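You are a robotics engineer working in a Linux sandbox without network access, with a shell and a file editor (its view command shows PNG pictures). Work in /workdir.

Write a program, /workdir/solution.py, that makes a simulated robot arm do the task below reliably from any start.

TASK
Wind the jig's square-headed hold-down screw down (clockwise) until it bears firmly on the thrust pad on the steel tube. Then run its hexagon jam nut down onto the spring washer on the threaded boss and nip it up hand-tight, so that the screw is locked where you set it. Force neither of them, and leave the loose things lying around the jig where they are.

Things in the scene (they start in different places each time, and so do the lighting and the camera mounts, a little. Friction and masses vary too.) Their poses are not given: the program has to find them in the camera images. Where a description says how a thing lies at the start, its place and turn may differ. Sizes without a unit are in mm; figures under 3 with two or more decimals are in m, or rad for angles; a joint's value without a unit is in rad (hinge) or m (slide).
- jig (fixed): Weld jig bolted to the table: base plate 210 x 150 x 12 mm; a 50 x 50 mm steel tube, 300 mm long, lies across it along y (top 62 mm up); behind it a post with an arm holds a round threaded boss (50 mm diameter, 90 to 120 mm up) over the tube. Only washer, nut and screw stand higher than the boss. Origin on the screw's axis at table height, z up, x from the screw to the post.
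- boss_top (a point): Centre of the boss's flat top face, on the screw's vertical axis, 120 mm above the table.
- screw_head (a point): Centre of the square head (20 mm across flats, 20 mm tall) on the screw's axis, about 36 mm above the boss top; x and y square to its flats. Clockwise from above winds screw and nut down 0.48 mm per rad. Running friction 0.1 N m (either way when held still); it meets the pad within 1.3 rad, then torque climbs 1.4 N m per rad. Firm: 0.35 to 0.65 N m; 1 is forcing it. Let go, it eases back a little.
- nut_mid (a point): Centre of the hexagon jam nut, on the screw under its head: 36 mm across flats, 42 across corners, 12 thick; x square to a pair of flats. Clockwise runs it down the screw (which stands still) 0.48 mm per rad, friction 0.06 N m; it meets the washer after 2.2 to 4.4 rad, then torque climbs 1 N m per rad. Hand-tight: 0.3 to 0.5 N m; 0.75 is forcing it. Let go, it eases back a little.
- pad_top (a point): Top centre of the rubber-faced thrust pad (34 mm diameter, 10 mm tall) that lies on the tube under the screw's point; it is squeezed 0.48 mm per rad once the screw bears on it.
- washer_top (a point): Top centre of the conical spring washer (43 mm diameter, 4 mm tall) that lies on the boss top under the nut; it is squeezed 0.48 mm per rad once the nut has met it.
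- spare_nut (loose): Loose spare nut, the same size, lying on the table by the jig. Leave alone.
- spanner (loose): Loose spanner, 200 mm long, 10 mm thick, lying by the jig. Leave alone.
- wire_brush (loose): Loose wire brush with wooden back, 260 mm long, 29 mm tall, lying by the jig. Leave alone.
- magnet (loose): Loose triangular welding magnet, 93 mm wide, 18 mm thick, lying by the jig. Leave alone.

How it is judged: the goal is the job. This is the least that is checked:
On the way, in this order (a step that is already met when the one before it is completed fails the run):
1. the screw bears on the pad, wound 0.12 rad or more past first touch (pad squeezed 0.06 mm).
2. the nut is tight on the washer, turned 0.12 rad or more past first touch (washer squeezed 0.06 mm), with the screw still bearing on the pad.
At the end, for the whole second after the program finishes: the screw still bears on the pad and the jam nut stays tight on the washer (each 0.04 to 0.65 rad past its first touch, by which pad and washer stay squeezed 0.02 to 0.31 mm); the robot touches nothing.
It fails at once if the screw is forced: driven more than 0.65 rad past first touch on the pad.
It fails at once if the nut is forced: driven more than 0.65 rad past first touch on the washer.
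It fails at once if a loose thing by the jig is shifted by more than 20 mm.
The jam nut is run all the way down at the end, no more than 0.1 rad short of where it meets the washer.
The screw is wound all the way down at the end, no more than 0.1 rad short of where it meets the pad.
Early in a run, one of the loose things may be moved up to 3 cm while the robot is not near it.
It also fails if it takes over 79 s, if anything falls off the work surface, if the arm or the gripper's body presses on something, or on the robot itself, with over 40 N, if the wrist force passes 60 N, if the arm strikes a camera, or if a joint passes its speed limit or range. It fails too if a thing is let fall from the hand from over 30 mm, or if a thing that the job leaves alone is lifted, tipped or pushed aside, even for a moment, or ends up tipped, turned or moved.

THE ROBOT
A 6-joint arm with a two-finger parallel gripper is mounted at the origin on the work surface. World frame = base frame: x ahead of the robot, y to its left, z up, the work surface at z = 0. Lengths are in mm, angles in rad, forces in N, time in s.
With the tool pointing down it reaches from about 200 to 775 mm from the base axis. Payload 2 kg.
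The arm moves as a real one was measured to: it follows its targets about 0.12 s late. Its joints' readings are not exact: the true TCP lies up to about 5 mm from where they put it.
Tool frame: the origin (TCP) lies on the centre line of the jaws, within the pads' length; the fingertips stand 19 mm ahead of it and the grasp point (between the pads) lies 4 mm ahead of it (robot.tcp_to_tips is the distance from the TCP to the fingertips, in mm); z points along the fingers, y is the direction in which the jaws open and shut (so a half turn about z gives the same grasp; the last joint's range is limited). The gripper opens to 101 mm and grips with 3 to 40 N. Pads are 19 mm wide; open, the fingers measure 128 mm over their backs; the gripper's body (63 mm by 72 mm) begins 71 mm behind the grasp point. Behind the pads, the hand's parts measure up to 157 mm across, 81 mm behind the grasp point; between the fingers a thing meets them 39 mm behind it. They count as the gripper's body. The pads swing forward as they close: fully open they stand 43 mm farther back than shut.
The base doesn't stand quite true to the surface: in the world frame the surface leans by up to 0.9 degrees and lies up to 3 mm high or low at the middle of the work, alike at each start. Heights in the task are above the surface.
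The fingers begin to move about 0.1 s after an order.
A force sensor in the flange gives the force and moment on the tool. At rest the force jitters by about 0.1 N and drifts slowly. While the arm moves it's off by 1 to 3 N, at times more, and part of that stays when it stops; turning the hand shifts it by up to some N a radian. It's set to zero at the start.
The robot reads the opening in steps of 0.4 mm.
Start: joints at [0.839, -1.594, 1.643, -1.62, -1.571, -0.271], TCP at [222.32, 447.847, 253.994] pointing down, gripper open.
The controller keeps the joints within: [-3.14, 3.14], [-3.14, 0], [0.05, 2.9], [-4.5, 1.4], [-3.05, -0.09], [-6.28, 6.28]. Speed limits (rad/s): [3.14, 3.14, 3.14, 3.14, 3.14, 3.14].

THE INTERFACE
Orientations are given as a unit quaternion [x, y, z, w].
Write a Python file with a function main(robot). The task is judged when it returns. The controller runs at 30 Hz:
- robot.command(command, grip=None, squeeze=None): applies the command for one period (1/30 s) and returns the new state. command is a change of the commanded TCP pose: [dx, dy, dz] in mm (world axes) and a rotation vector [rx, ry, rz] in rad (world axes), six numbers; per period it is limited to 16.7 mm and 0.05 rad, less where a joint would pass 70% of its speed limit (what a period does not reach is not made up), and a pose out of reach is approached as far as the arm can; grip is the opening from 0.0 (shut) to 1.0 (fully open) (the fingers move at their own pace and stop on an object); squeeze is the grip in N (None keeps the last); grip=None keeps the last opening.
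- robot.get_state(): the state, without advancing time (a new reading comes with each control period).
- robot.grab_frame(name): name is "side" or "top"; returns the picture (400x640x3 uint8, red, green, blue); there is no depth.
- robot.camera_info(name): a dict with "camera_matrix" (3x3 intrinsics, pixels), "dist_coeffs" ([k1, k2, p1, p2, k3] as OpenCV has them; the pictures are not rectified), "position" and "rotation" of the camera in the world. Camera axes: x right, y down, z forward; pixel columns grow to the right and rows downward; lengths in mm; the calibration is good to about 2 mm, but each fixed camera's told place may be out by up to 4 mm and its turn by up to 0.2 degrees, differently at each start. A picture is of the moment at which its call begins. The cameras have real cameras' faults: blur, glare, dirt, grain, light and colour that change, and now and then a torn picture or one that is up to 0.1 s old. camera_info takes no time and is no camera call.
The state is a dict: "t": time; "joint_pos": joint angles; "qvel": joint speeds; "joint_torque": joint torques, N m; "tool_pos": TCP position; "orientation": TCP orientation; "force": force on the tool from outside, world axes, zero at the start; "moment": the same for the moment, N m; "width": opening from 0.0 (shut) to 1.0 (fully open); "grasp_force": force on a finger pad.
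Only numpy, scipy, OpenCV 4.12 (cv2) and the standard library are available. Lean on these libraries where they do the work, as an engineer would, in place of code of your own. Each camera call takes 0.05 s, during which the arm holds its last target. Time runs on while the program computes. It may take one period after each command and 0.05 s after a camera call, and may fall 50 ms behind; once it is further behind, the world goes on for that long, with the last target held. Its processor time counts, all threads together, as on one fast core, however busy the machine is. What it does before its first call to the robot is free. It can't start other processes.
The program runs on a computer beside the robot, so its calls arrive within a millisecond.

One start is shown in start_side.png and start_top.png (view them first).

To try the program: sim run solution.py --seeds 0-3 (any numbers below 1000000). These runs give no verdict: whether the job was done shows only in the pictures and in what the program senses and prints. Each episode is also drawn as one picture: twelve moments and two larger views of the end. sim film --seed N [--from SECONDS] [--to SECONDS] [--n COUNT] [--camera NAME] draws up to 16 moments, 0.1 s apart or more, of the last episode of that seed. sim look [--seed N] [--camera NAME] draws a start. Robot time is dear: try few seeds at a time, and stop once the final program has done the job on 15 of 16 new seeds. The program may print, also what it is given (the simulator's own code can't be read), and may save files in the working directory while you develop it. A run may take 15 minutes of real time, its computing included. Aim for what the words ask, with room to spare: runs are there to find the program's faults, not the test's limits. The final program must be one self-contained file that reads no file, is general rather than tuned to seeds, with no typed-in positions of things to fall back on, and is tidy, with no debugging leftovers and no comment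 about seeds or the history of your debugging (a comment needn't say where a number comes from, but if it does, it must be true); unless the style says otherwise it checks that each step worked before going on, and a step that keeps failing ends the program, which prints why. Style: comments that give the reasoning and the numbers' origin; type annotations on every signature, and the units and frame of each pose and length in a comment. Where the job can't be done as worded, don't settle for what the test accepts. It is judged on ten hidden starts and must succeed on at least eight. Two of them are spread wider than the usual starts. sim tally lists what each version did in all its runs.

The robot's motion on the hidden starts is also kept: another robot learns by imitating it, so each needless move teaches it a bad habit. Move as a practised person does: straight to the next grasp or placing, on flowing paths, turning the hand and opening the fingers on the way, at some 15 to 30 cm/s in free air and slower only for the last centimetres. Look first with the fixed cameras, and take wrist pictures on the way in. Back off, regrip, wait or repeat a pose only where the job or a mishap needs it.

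View /workdir/start_side.png

View /workdir/start_top.png

```bash
cd /workdir; ls -la; sim --help; which python python3; python3 -V; nproc; python3 -c "import matplotlib; print(matplotlib.__version__)"
```

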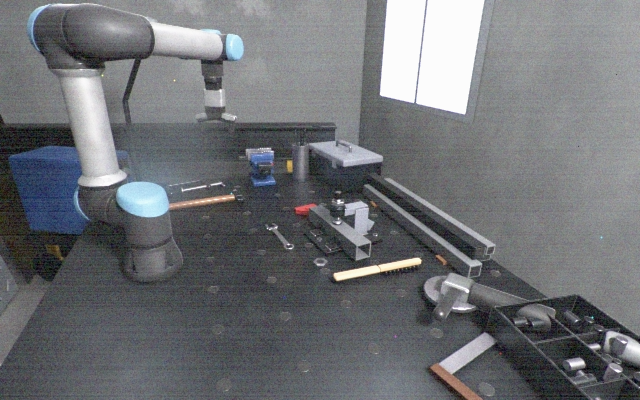

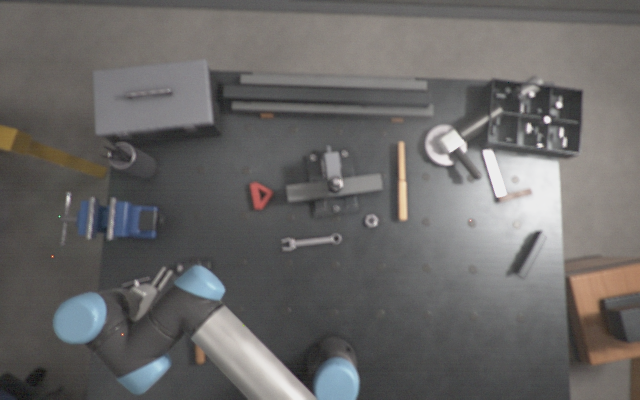

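```text
total 820
drwxr-xr-x  3 agent agent   4096 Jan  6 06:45 .
drwxr-xr-x 23 root  root    4096 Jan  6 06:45 ..
drwxr-xr-x  2 agent agent   4096 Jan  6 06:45 pics
-rw-r--r--  1 agent agent 480440 Jan  1  1970 start_side.png
-rw-r--r--  1 agent agent 343789 Jan  1  1970 start_top.png
usage: sim [-h] {run,look,film,tally} ...

positional arguments:
  {run,look,film,tally}

options:
  -h, --help            show this help message and exit
/bin/python
/bin/python3
Python 3.13.15
4
Traceback (most recent call last):
  File "<string>", line 1, in <module>
    import matplotlib; print(matplotlib.__version__)
    ^^^^^^^^^^^^^^^^^
ModuleNotFoundError: No module named 'matplotlib'
```

```bash
cd /workdir; for c in run look film tally; do sim $c --help; done; ls pics
cat > probe.py <<'E'
import numpy as np, cv2, pickle
def main(robot):
    np.set_printoptions(precision=4, suppress=True)
    print([a for a in dir(robot) if not a.startswith('_')], robot.tcp_to_tips)
    print(robot.get_state())
    d={}
    for n in ('side','top'):
        print(robot.camera_info(n))
        d[n]=(robot.camera_info(n),[robot.grab_frame(n) for _ in range(8)])
    d['s']=robot.get_state()
    print(d['s'])
    import time
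    pickle.dump(d,open('data/look_%d.pkl'%int(time.time()*1000),'wb'))
E
mkdir -p data; time sim run probe.py --seeds 0-1; ls data pics
```

```text
usage: sim run [-h] [--seeds SEEDS] [--film] program

positional arguments:
  program

options:
  -h, --help     show this help message and exit
  --seeds SEEDS
  --film
usage: sim look [-h] [--seed SEED] [--camera CAMERA]

options:
  -h, --help       show this help message and exit
  --seed SEED
  --camera CAMERA
usage: sim film [-h] [--seed SEED] [--from START] [--to STOP] [--n N]
                [--camera CAMERA]

options:
  -h, --help       show this help message and exit
  --seed SEED
  --from START
  --to STOP
  --n N
  --camera CAMERA
usage: sim tally [-h] [program]

positional arguments:
  program

options:
  -h, --help  show this help message and exit
seed 0: ran (2.1 s)
  peaks (forces smoothed over 0.04 s; joint_speed as a share of its limit): {'wrist_N': 0.03, 'joint_speed': 0.0}
  printed:
    ['MotionError', 'camera_info', 'command', 'get_state', 'grab_frame', 'tcp_to_tips'] 19.0
    {'t': 0.0, 'joint_pos': array([ 0.8387, -1.5939,  1.6434, -1.6203, -1.5708, -0.2714]), 'qvel': array([ 0.0002, -0.0003, -0.0014,  0.0001, -0.0019,  0.0003]), 'joint_torque': array([  0.0944, -21.2685, -22.508 ,  -2.4091,   0.0058,   0.0065]), 'tool_pos': array([222.3148, 447.8273, 253.9749]), 'orientation': array([ 0.8499,  0.527 , -0.    ,  0.    ]), 'force': array([0., 0., 0.]), 'moment': array([-0.    , -0.0005,  0.0003]), 'grasp_force': 0.0, 'width': 0.9995138888888889}
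    {'camera_matrix': array([[361.7583,   0.    , 316.2333],
           [  0.    , 361.3083, 201.15  ],
           [  0.    ,   0.    ,   1.    ]]), 'dist_coeffs': array([-0.0552,  0.0623, -0.0002,  0.0015, -0.0211]), 'position': array([ 163.4591, -950.7998,  530.2204]), 'rotation': array([ 0.8148, -0.1298,  0.0978, -0.5565])}
    {'camera_matrix': array([[384.4944,   0.    , 319.5   ],
           [  0.    , 384.4944, 199.5   ],
           [  0.    ,   0.    ,   1.    ]]), 'dist_coeffs': array([-0.,  0.,  0.,  0.,  0.]), 'position': array([ 341.3958,   67.1022, 1245.6188]), 'rotation': array([-0.7034,  0.7071, -0.0545,  0.048 ])}
    {'t': 0.8, 'joint_pos': array([ 0.8387, -1.5939,  1.6434, -1.6203, -1.5708, -0.2713]), 'qvel': array([-0.0003, -0.0015, -0.0007,  0.0013, -0.0012, -0.0001]), 'joint_torque': array([  0.1044, -21.3238, -22.5157,  -2.3979,   0.0072,  -0.0045]), 'tool_pos': array([222.3228, 447.8366, 253.9799]), 'orientation': array([ 0.8499,  0.5269, -0.    ,  0.    ]), 'force': array([-0.1645,  0.0617,  0.3317]), 'moment': array([-0.0017, -0.0082,  0.0059]), 'grasp_force': 0.0, 'width': 0.9995138888888889}
seed 1: ran (2.1 s)
  peaks (forces smoothed over 0.04 s; joint_speed as a share of its limit): {'wrist_N': 0.03, 'joint_speed': 0.0}
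  printed:
    ['MotionError', 'camera_info', 'command', 'get_state', 'grab_frame', 'tcp_to_tips'] 19.0
    {'t': 0.0, 'joint_pos': array([ 0.8387, -1.5939,  1.6434, -1.6203, -1.5708, -0.2713]), 'qvel': array([-0.0004,  0.0002, -0.0013,  0.0004, -0.0002,  0.0011]), 'joint_torque': array([  0.0979, -21.2897, -22.5   ,  -2.4067,   0.0237,   0.0151]), 'tool_pos': array([222.321 , 447.8571, 253.9905]), 'orientation': array([ 0.8499,  0.5269,  0.    , -0.    ]), 'force': array([0., 0., 0.]), 'moment': array([0.0054, 0.0036, 0.002 ]), 'grasp_force': 0.0, 'width': 0.9995138888888889}
    {'camera_matrix': array([[361.7583,   0.    , 316.2333],
           [  0.    , 361.3083, 201.15  ],
           [  0.    ,   0.    ,   1.    ]]), 'dist_coeffs': array([-0.0552,  0.0623, -0.0002,  0.0015, -0.0211]), 'position': array([ 162.9351, -936.1688,  544.2999]), 'rotation': array([ 0.8162, -0.145 ,  0.0857, -0.5527])}
    {'camera_matrix': array([[384.4944,   0.    , 319.5   ],
           [  0.    , 384.4944, 199.5   ],
           [  0.    ,   0.    ,   1.    ]]), 'dist_coeffs': array([-0.,  0.,  0.,  0.,  0.]), 'position': array([ 326.3075,   77.0704, 1268.163 ]), 'rotation': array([-0.698 ,  0.7119, -0.0564,  0.0524])}
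    {'t': 0.8, 'joint_pos': array([ 0.8388, -1.5939,  1.6434, -1.6203, -1.5708, -0.2713]), 'qvel': array([-0.0005, -0.0001, -0.0007,  0.0001, -0.0004,  0.0001]), 'joint_torque': array([  0.1057, -21.3312, -22.5132,  -2.3902,  -0.0019,  -0.0023]), 'tool_pos': array([222.3096, 447.8565, 253.9777]), 'orientation': array([ 0.8499,  0.527 , -0.    ,  0.    ]), 'force': array([0.0812, 0.0865, 0.0443]), 'moment': array([0.0019, 0.0015, 0.0015]), 'grasp_force': 0.0, 'width': 0.9995138888888889}
2 run
data:
look_1799217949304.pkl
look_1799217949621.pkl

pics:

real	0m7.070s
user	0m0.024s
sys	0m0.000s
```

```bash
cd /workdir; ls . pics; cat > v.py <<'E'
import pickle,glob,cv2,numpy as np,sys
from scipy.spatial.transform import Rotation as R
def proj(ci,P):
    Rm=R.from_quat(ci['rotation']).as_matrix()
    pc=(np.atleast_2d(P)-ci['position'])@Rm
    return cv2.projectPoints(pc.astype(float),np.zeros(3),np.zeros(3),ci['camera_matrix'],ci['dist_coeffs'])[0][:,0]
rows=[]
for f in sorted(glob.glob('data/look_*'))[:2]:
    d=pickle.load(open(f,'rb')); r=[]
    for n,c in(('side',(340,225)),('top',(335,185))):
        im=np.mean(d[n][1],0)
        im=im[c[1]-55:c[1]+55,c[0]-65:c[0]+65]
        r.append(cv2.resize(np.clip(im*1.4,0,255).astype(np.uint8),None,fx=6,fy=6,interpolation=cv2.INTER_CUBIC))
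    rows.append(np.hstack(r))
cv2.imwrite('v.png',np.vstack(rows)[...,::-1])
E
python v.py; sim look --seed 2 --camera wrist; sim look --seed 2
```

View /workdir/v.png

```text
.:
data
pics
probe.py
start_side.png
start_top.png

pics:
picture: /workdir/pics/look_2.png
refused: cameras: side, top
```

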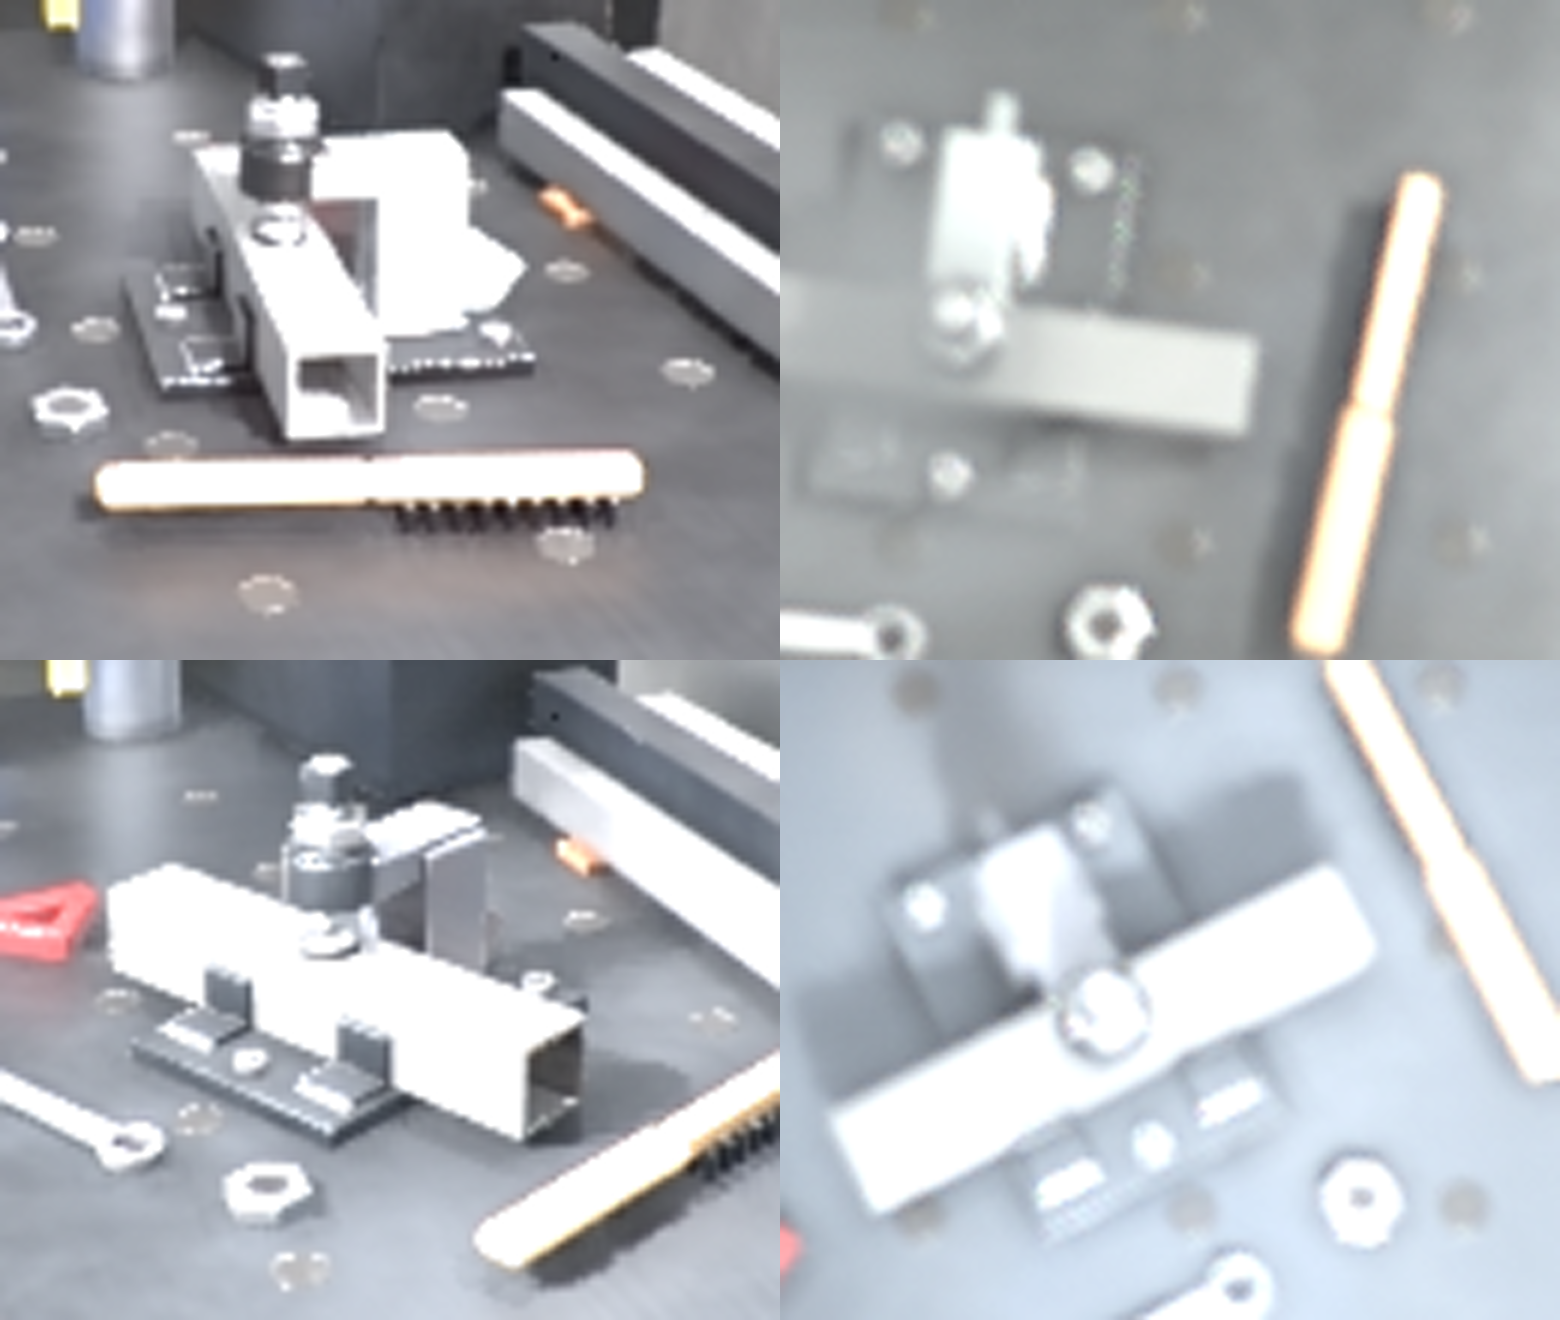

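```bash
cd /workdir; cat > probe.py <<'E'
import numpy as np, pickle, time
def main(robot):
    d={}
    for n in ('side','top'):
        d[n]=(robot.camera_info(n),[robot.grab_frame(n) for _ in range(5)])
    pickle.dump(d,open('data/look_%d.pkl'%int(time.time()*1000),'wb'))
E
for s in $(seq 2 19); do sim run probe.py --seeds $s >/dev/null; done; i=0; for f in $(ls data/look_*); do mv $f data/s$(printf %03d $i).pkl; i=$((i+1)); done; ls data
cat > v.py <<'E'
import pickle,glob,cv2,numpy as np,sys
for n,c in(('side',(340,225)),('top',(335,185))):
    T=[]
    for f in sorted(glob.glob('data/s0*'))[:20]:
        d=pickle.load(open(f,'rb'))
        im=np.median(d[n][1],0)
        im=im[c[1]-70:c[1]+70,c[0]-90:c[0]+90]
        T.append(cv2.resize(im.astype(np.uint8),None,fx=2.2,fy=2.2,interpolation=cv2.INTER_CUBIC))
    cv2.imwrite(n+'.png',np.vstack([np.hstack(T[i:i+5]) for i in range(0,20,5)])[...,::-1])
E
python v.py
```

View /workdir/top.png

View /workdir/side.png

```text
s000.pkl
s001.pkl
s002.pkl
s003.pkl
s004.pkl
s005.pkl
s006.pkl
s007.pkl
s008.pkl
s009.pkl
s010.pkl
s011.pkl
s012.pkl
s013.pkl
s014.pkl
s015.pkl
s016.pkl
s017.pkl
s018.pkl
s019.pkl
```

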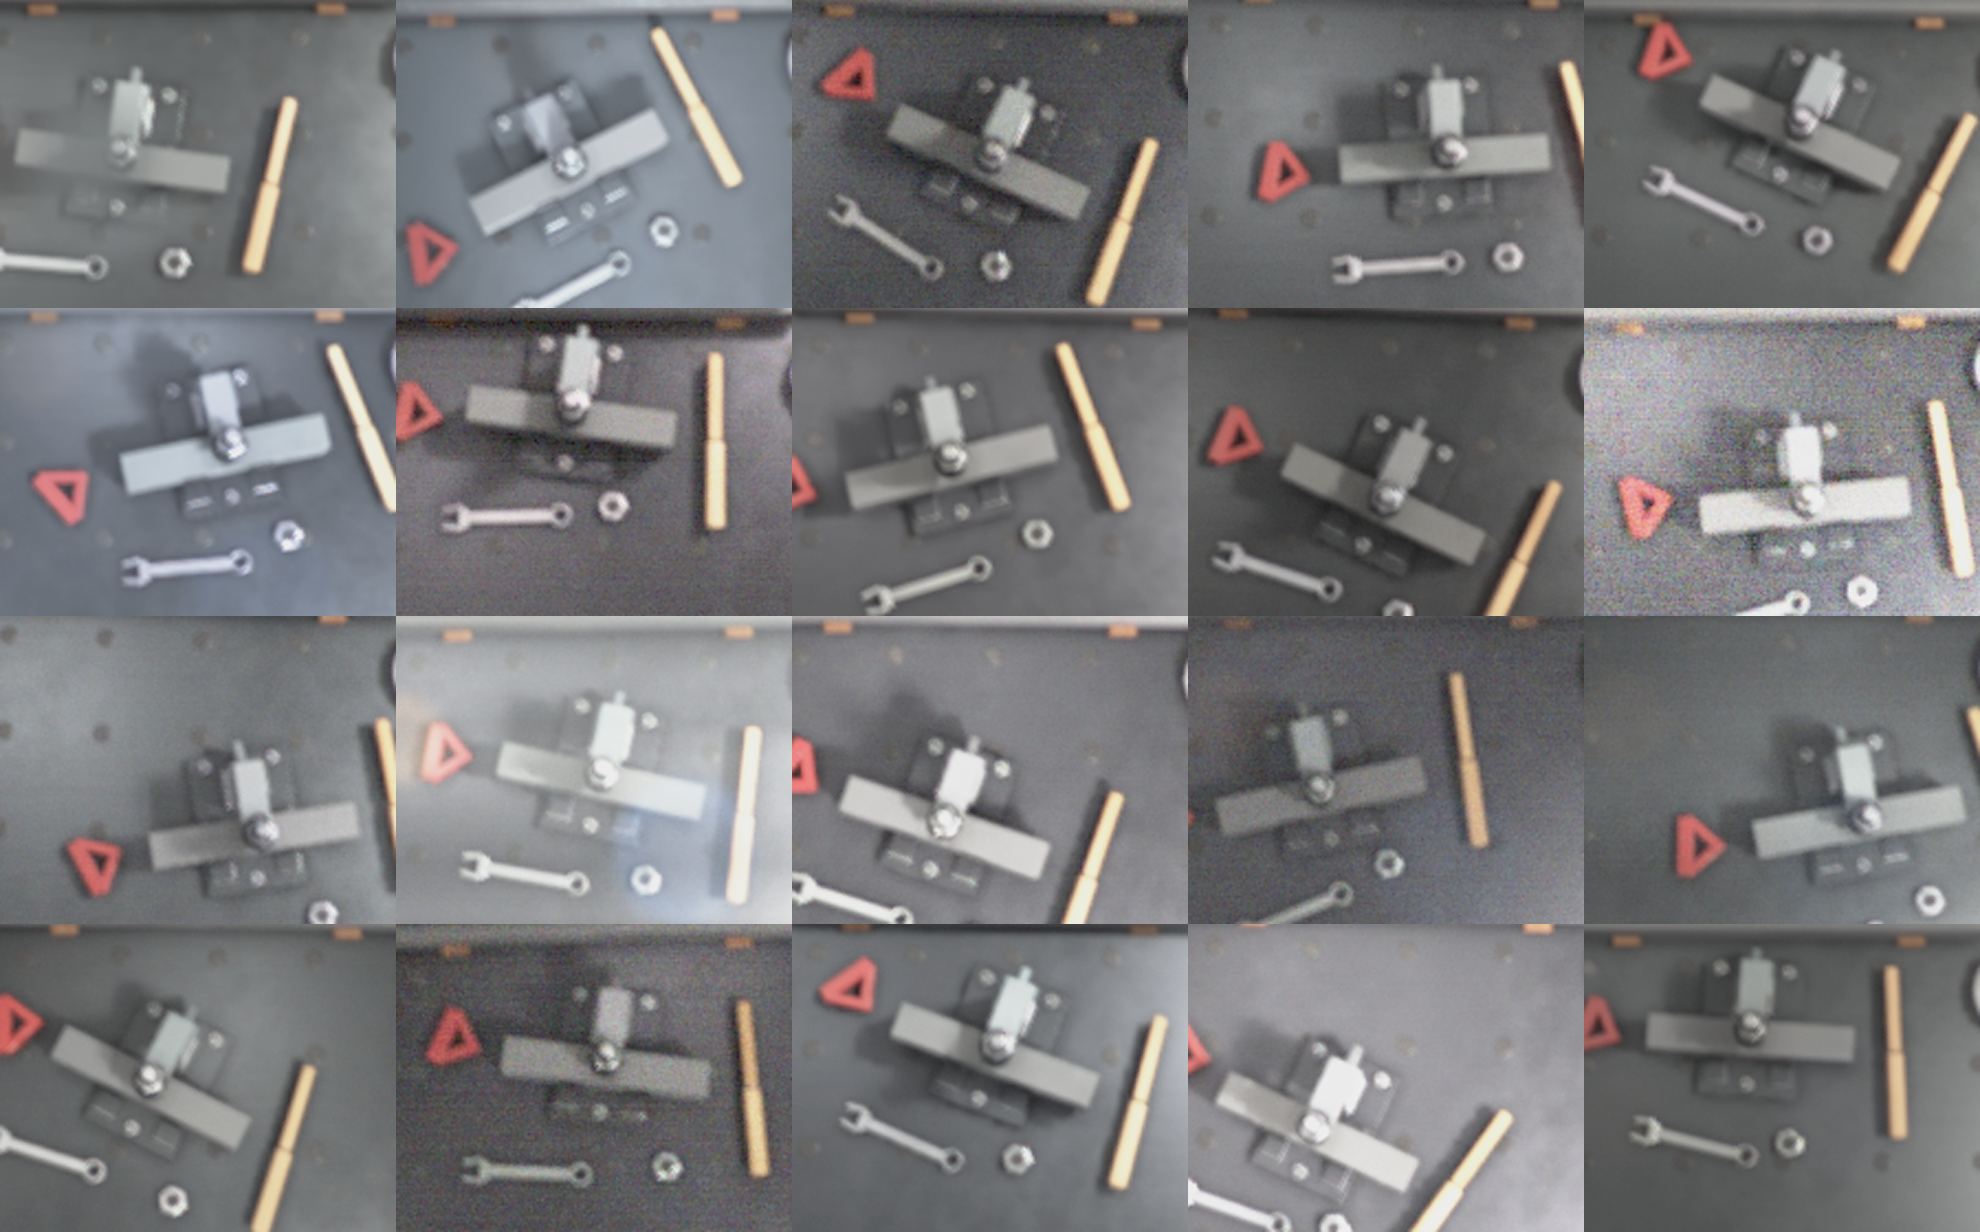

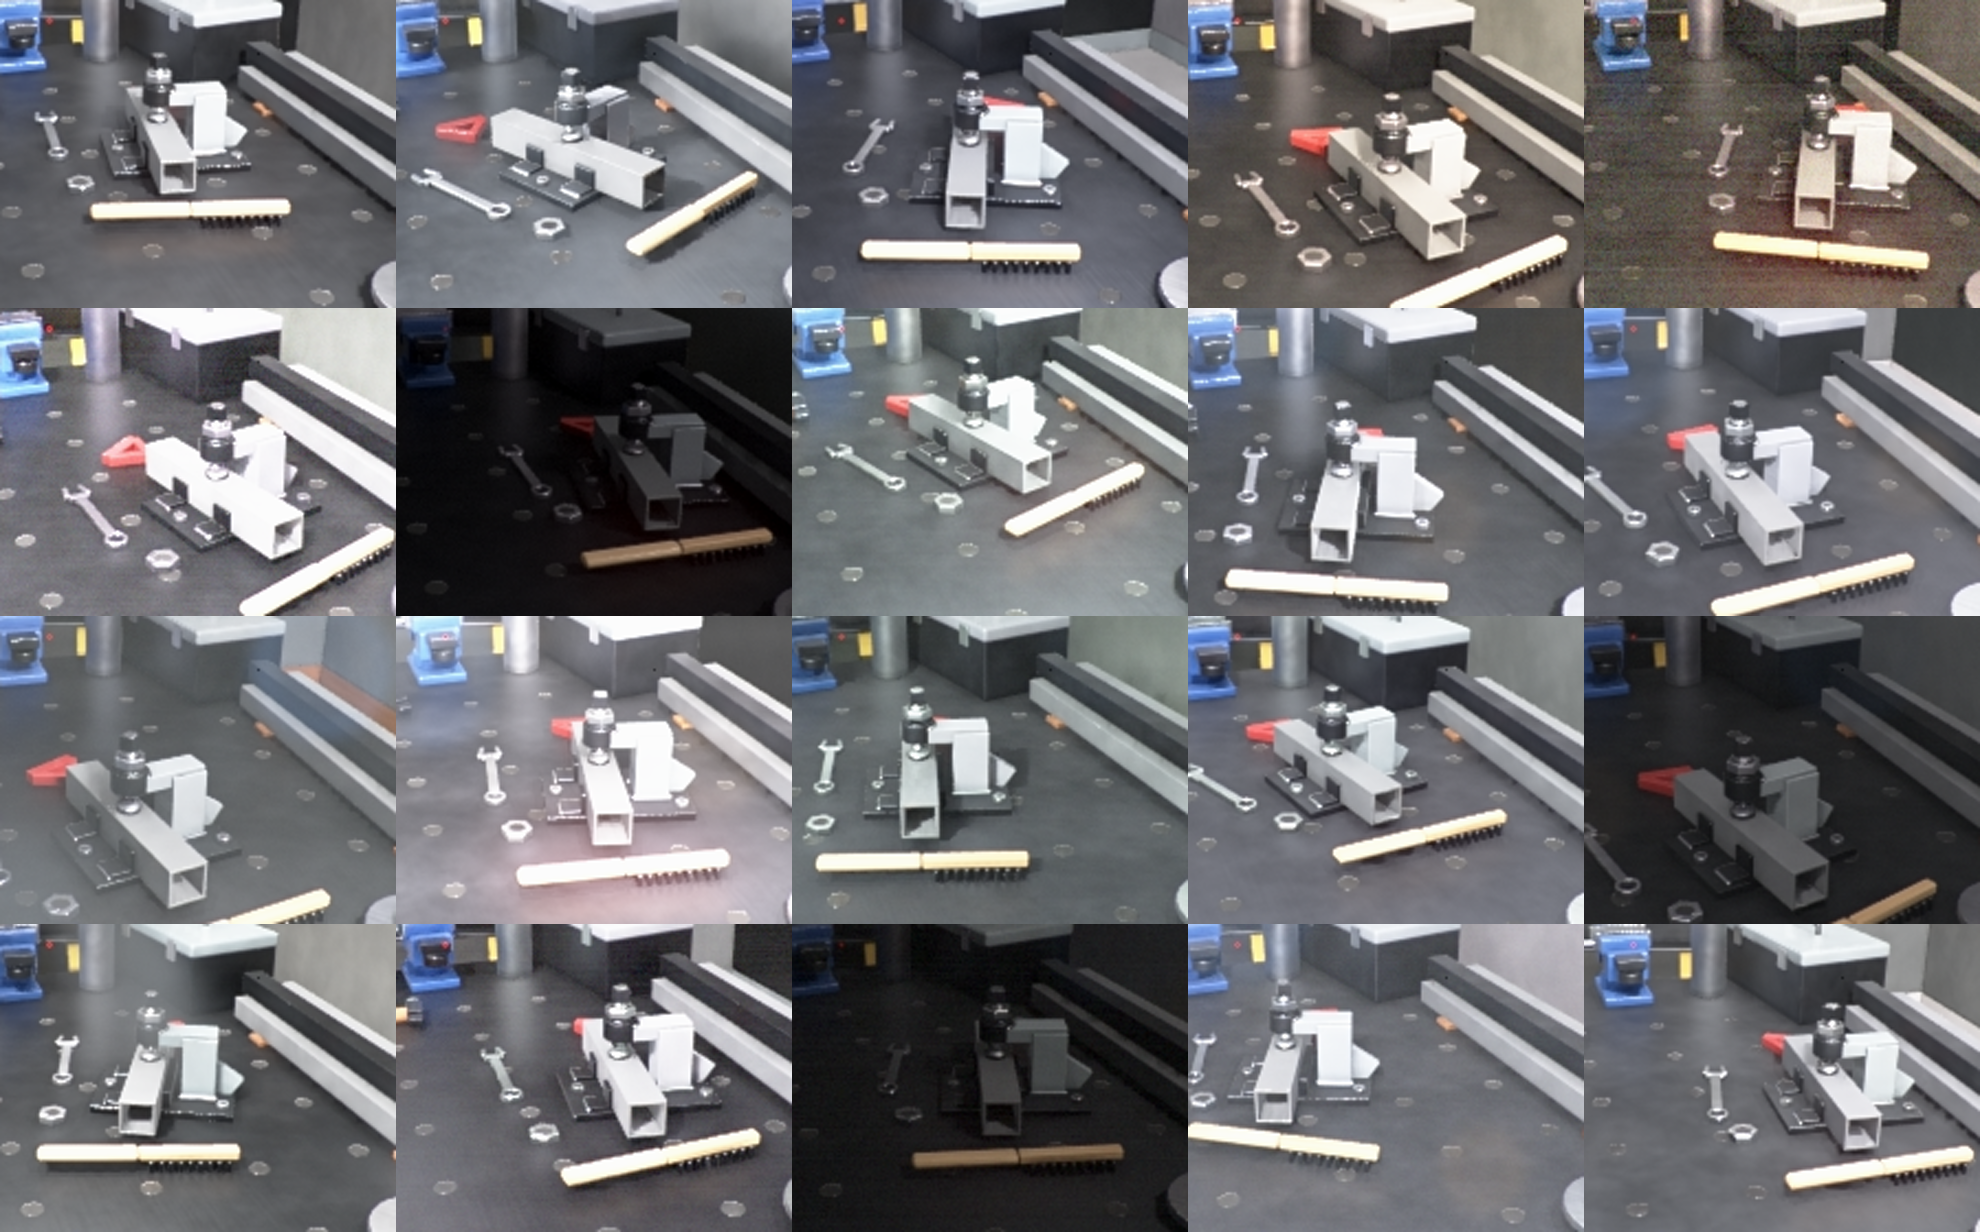

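```bash
cd /workdir; cat > vis.py <<'E'
import numpy as np, cv2
from scipy.spatial.transform import Rotation
from scipy.optimize import minimize
from scipy.ndimage import map_coordinates
class View:
    def __init__(s,info,frames,blur):
        s.info=info; s.R=Rotation.from_quat(info['rotation']).as_matrix(); s.pos=np.asarray(info['position'])
        g=np.median([cv2.cvtColor(f,cv2.COLOR_RGB2GRAY) for f in frames],0).astype(np.float32)
        s.g=cv2.GaussianBlur(np.log(g+10),(0,0),blur)
    def proj(s,P):
        c=(P-s.pos)@s.R; x=c[...,0]/c[...,2]; y=c[...,1]/c[...,2]
        k1,k2,p1,p2,k3=s.info['dist_coeffs']; r=x*x+y*y; f=1+r*(k1+r*(k2+r*k3)); K=s.info['camera_matrix']
        return np.stack([K[0,0]*(x*f+2*p1*x*y+p2*(r+2*x*x))+K[0,2],K[1,1]*(y*f+p1*(r+2*y*y)+2*p2*x*y)+K[1,2]],-1)
    def at(s,P):
        uv=s.proj(P); return map_coordinates(s.g,[uv[...,1],uv[...,0]],order=1,mode='nearest')
def place(p,P):
    c,s=np.cos(p[2]),np.sin(p[2]); return P@np.array([[c,s,0],[-s,c,0],[0,0,1]])+[p[0],p[1],0]
def coarse(v):
    C=4.;xs=np.arange(100,900,C);ys=np.arange(-550,550,C)
    X,Y=np.meshgrid(xs,ys,indexing='ij')
    m=v.at(np.stack([X,Y,X*0+62],-1))
    gx,gy=np.gradient(cv2.GaussianBlur(m,(0,0),.8)); n=np.hypot(gx,gy)+.02; gx/=n;gy/=n
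    M=40;H,W=m.shape;best=[]
    sides=[([(s*25,y) for y in(-135,-115,-95,-75,-55,-40,40,55,75,95,115,135)],(-s,0)) for s in(1,-1)]+[([(x,s*150) for x in(-15,-5,5,15)],(0,-s)) for s in(1,-1)]
    for yaw in np.radians(np.arange(-90,90,3)):
        c,s=np.cos(yaw),np.sin(yaw);Rm=np.array([[c,-s],[s,c]]);tot=0
        for (pts,nn),w in zip(sides,(1,1,.5,.5)):
            nn=Rm@nn;g=gx*np.float32(nn[0])+gy*np.float32(nn[1])
            tot=tot+w*sum(g[M+i:H-M+i,M+j:W-M+j] for i,j in np.rint(np.array(pts)@Rm.T/C).astype(int))/len(pts)/3
        i,j=np.unravel_index(tot.argmax(),tot.shape);best.append((tot[i,j],xs[i+M],ys[j+M],yaw))
    return sorted(best,reverse=True)
if __name__=='__main__':
    import glob,pickle,time
    T=[];S=[]
    for f in sorted(glob.glob('data/s0*')):
        d=pickle.load(open(f,'rb'));t=time.time()
        v=View(*d['top'],.8);b=coarse(v);p=np.array(b[0][1:])
        sec=[q for q in b if np.hypot(q[1]-p[0],q[2]-p[1])>60][0]
        ys=np.r_[np.linspace(-140,-40,15),np.linspace(40,140,15)];xs=np.linspace(-18,18,8)
        P=np.array([(s*25,y,62) for s in(1,-1) for y in ys]+[(x,s*150,62) for s in(1,-1) for x in xs],float)
        N=np.array([(s,0,0) for s in(1,-1) for y in ys]+[(0,s,0) for s in(1,-1) for x in xs],float)
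        def cost(q):
            q=q*[1,1,.01];return -np.mean(v.at(place(q,P-3*N))-v.at(place(q,P+3*N)))
        q=p*[1,1,100];r=minimize(cost,q,method='Nelder-Mead',options=dict(initial_simplex=np.vstack([q,q+2*np.eye(3)]),xatol=.05,fatol=1));p=r.x*[1,1,.01]
        print(f,np.round(b[0],2),np.round(sec,2),p.round(2),round(time.time()-t,2))
        X,Y=np.meshgrid(np.arange(160,-100,-.5),np.arange(180,-180,-.5),indexing='ij')
        T.append([ (lambda m:(m-m.mean())/m.std())(np.exp(v.at(place(p,np.stack([X,Y,X*0+z],-1))))) for z in(62,120)])
        vs=View(*d['side'],.5); im=(np.median(d['side'][1],0)); c=vs.proj(place(p,np.array([20,-30,70.]))).astype(int)
        im=im[c[1]-45:c[1]+45,c[0]-50:c[0]+50];im=cv2.resize(np.clip(im/np.percentile(im,98)*255,0,255).astype(np.uint8),None,fx=4,fy=4,interpolation=cv2.INTER_CUBIC)
        Q=np.array([(x,y,z) for x in(-25,25) for y in(-150,150) for z in(12,62)]+[(0,0,166),(0,0,120),(-25,0,105),(25,0,105)],float)
        for u in (vs.proj(place(p,Q))-c+[50,45]+.5)*4-.5: cv2.circle(im,tuple(np.rint(u).astype(int)),2,(255,0,0),-1)
        S.append(im)
    m=np.mean(T,0);m=np.clip(m*45+80,0,255).astype(np.uint8);m=np.hstack(m)
    m[320,::4]=255;m[::4,360]=255;m[::4,1080]=255
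    cv2.imwrite('top.png',m);cv2.imwrite('side.png',np.vstack([np.hstack(S[i:i+5]) for i in range(0,20,5)])[...,::-1])
E
python vis.py
```

View /workdir/top.png

View /workdir/side.png

```text
data/s000.pkl [ 7.50e-01  5.52e+02  1.18e+02 -1.60e-01] [ 4.30e-01  6.72e+02  1.06e+02 -1.41e+00] [ 5.5259e+02  1.1636e+02 -1.4000e-01] 0.05
data/s001.pkl [8.40e-01 5.36e+02 5.40e+01 4.70e-01] [ 4.50e-01  6.28e+02 -2.70e+02  7.30e-01] [5.3765e+02 5.5080e+01 4.7000e-01] 0.05
data/s002.pkl [ 8.70e-01  5.56e+02  1.00e+01 -4.20e-01] [ 4.90e-01  6.88e+02 -4.60e+01  1.20e+00] [ 5.5479e+02  1.1270e+01 -4.1000e-01] 0.04
data/s003.pkl [ 8.4e-01  5.4e+02 -5.0e+01  1.0e-01] [ 4.70e-01  7.16e+02 -3.82e+02 -7.90e-01] [ 5.3829e+02 -4.7090e+01  9.0000e-02] 0.04
data/s004.pkl [ 8.7e-01  6.0e+02  2.0e+00 -4.2e-01] [ 4.80e-01  7.12e+02  7.80e+01 -2.10e-01] [ 5.9996e+02  3.3600e+00 -4.3000e-01] 0.04
data/s005.pkl [ 8.60e-01  5.64e+02 -3.00e+01  2.10e-01] [ 5.2e-01  6.8e+02 -2.0e+00 -1.1e+00] [ 5.6686e+02 -2.9730e+01  1.9000e-01] 0.04
data/s006.pkl [ 8.60e-01  6.32e+02  4.20e+01 -1.00e-01] [ 5.60e-01  6.68e+02  2.18e+02 -2.60e-01] [ 6.3102e+02  4.1410e+01 -1.2000e-01] 0.04
data/s007.pkl [8.60e-01 5.52e+02 9.00e+01 2.60e-01] [ 4.60e-01  6.68e+02  1.10e+02 -1.36e+00] [5.4997e+02 8.9950e+01 2.8000e-01] 0.04
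data/s008.pkl [ 8.9e-01  5.0e+02  6.0e+00 -4.2e-01] [ 4.90e-01  6.32e+02 -5.00e+01  1.20e+00] [ 4.9948e+02  6.6900e+00 -4.1000e-01] 0.04
data/s009.pkl [ 8.60e-01  5.04e+02 -1.80e+01  5.00e-02] [ 4.60e-01  6.96e+02 -3.38e+02  5.20e-01] [ 5.0605e+02 -1.6910e+01  8.0000e-02] 0.04
data/s010.pkl [ 8.10e-01  4.48e+02 -7.80e+01  1.60e-01] [ 4.70e-01  6.00e+02 -2.30e+02  1.47e+00] [ 4.4658e+02 -7.7130e+01  1.8000e-01] 0.04
data/s011.pkl [ 7.40e-01  5.44e+02  2.20e+01 -2.10e-01] [ 4.60e-01  6.64e+02 -1.00e+01  1.36e+00] [ 5.446e+02  2.150e+01 -2.300e-01] 0.04
data/s012.pkl [ 8.80e-01  4.76e+02  7.40e+01 -3.10e-01] [4.70e-01 6.12e+02 3.00e+01 1.26e+00] [ 4.7927e+02  7.5960e+01 -3.2000e-01] 0.04
data/s013.pkl [8.40e-01 5.20e+02 1.14e+02 2.10e-01] [ 4.60e-01  6.64e+02  1.42e+02 -1.36e+00] [5.2000e+02 1.1386e+02 2.1000e-01] 0.04
data/s014.pkl [ 8.60e-01  4.68e+02 -1.02e+02  2.10e-01] [ 4.50e-01  6.12e+02 -2.34e+02  1.52e+00] [ 4.6862e+02 -9.8850e+01  2.0000e-01] 0.04
data/s015.pkl [ 8.60e-01  5.36e+02  1.06e+02 -4.70e-01] [4.50e-01 6.68e+02 5.00e+01 1.20e+00] [ 5.3497e+02  1.0376e+02 -4.5000e-01] 0.04
data/s016.pkl [ 8.60e-01  5.88e+02  1.00e+01 -1.60e-01] [ 4.60e-01  6.96e+02 -3.30e+02  3.10e-01] [ 5.8904e+02  1.0610e+01 -1.5000e-01] 0.04
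data/s017.pkl [ 8.5e-01  5.8e+02  3.4e+01 -3.1e-01] [ 5.2e-01  7.2e+02 -2.2e+01  1.2e+00] [ 5.8141e+02  3.3630e+01 -3.4000e-01] 0.04
data/s018.pkl [ 8.5e-01  4.6e+02  1.3e+02 -4.2e-01] [4.10e-01 4.56e+02 1.90e+02 6.30e-01] [ 4.5930e+02  1.3023e+02 -4.2000e-01] 0.04
data/s019.pkl [ 8.50e-01  6.28e+02  5.40e+01 -5.00e-02] [ 4.4e-01  6.6e+02  2.3e+02 -2.6e-01] [ 6.2896e+02  5.4520e+01 -6.0000e-02] 0.04
```

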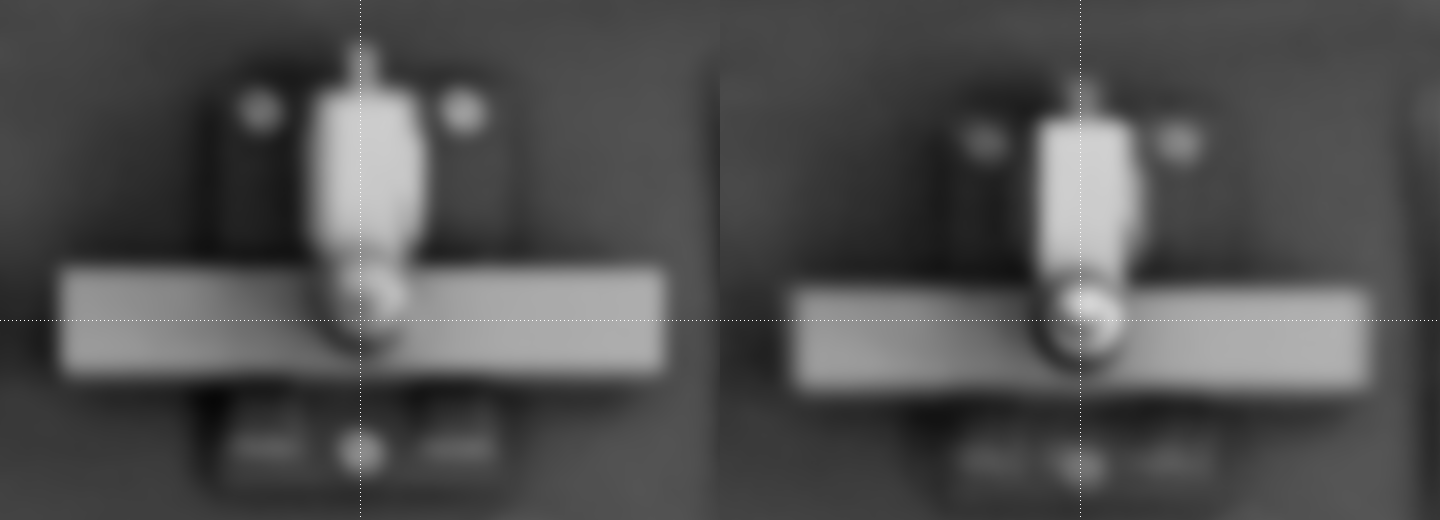

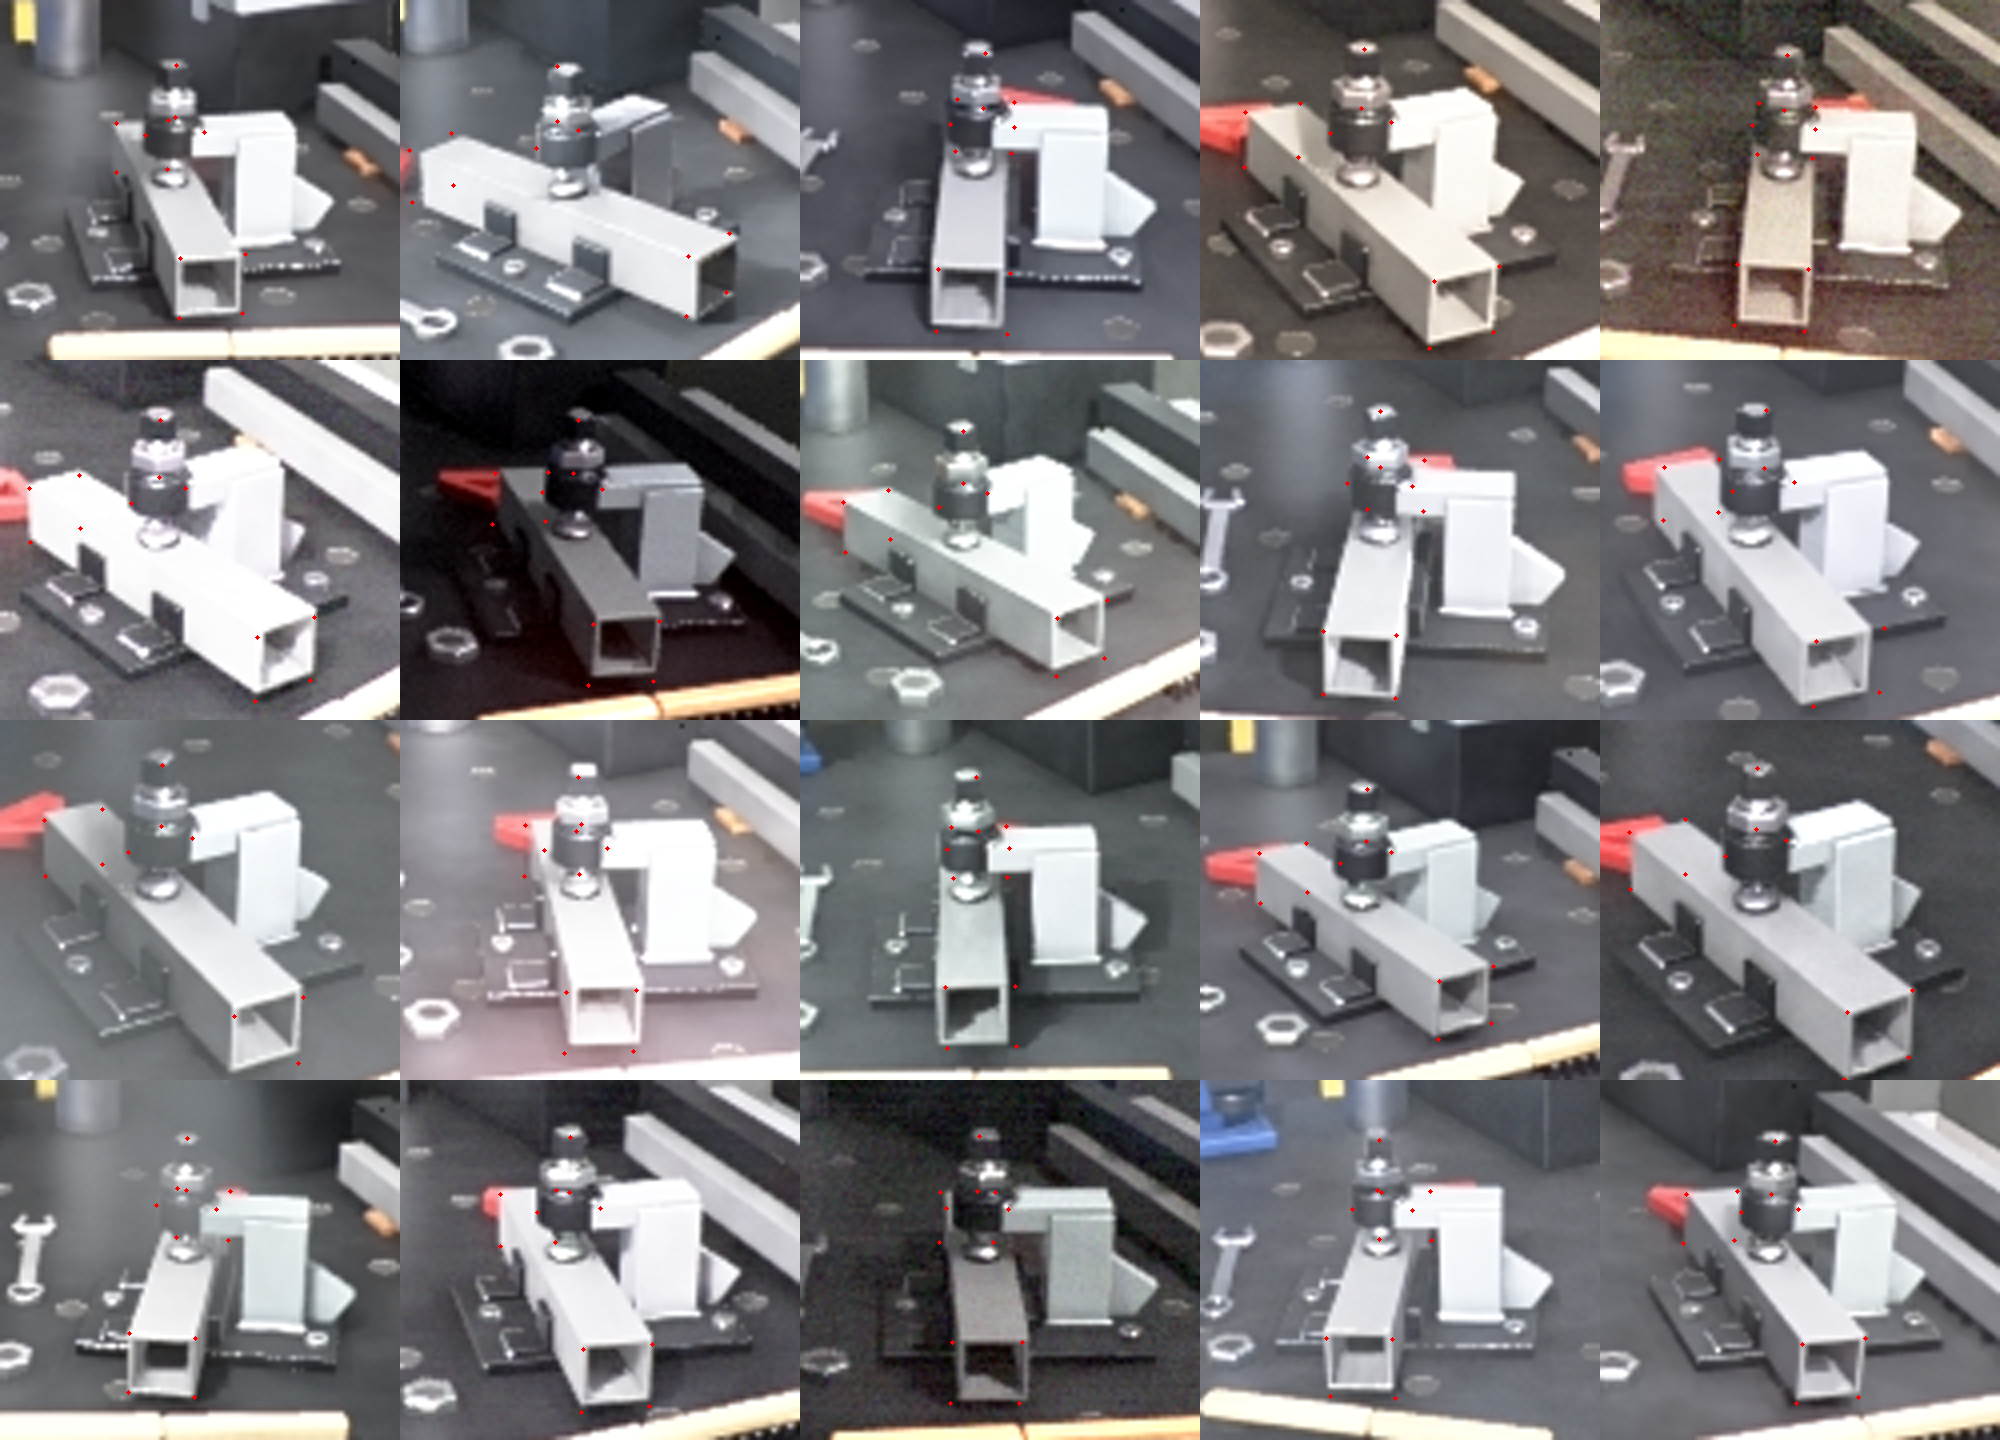

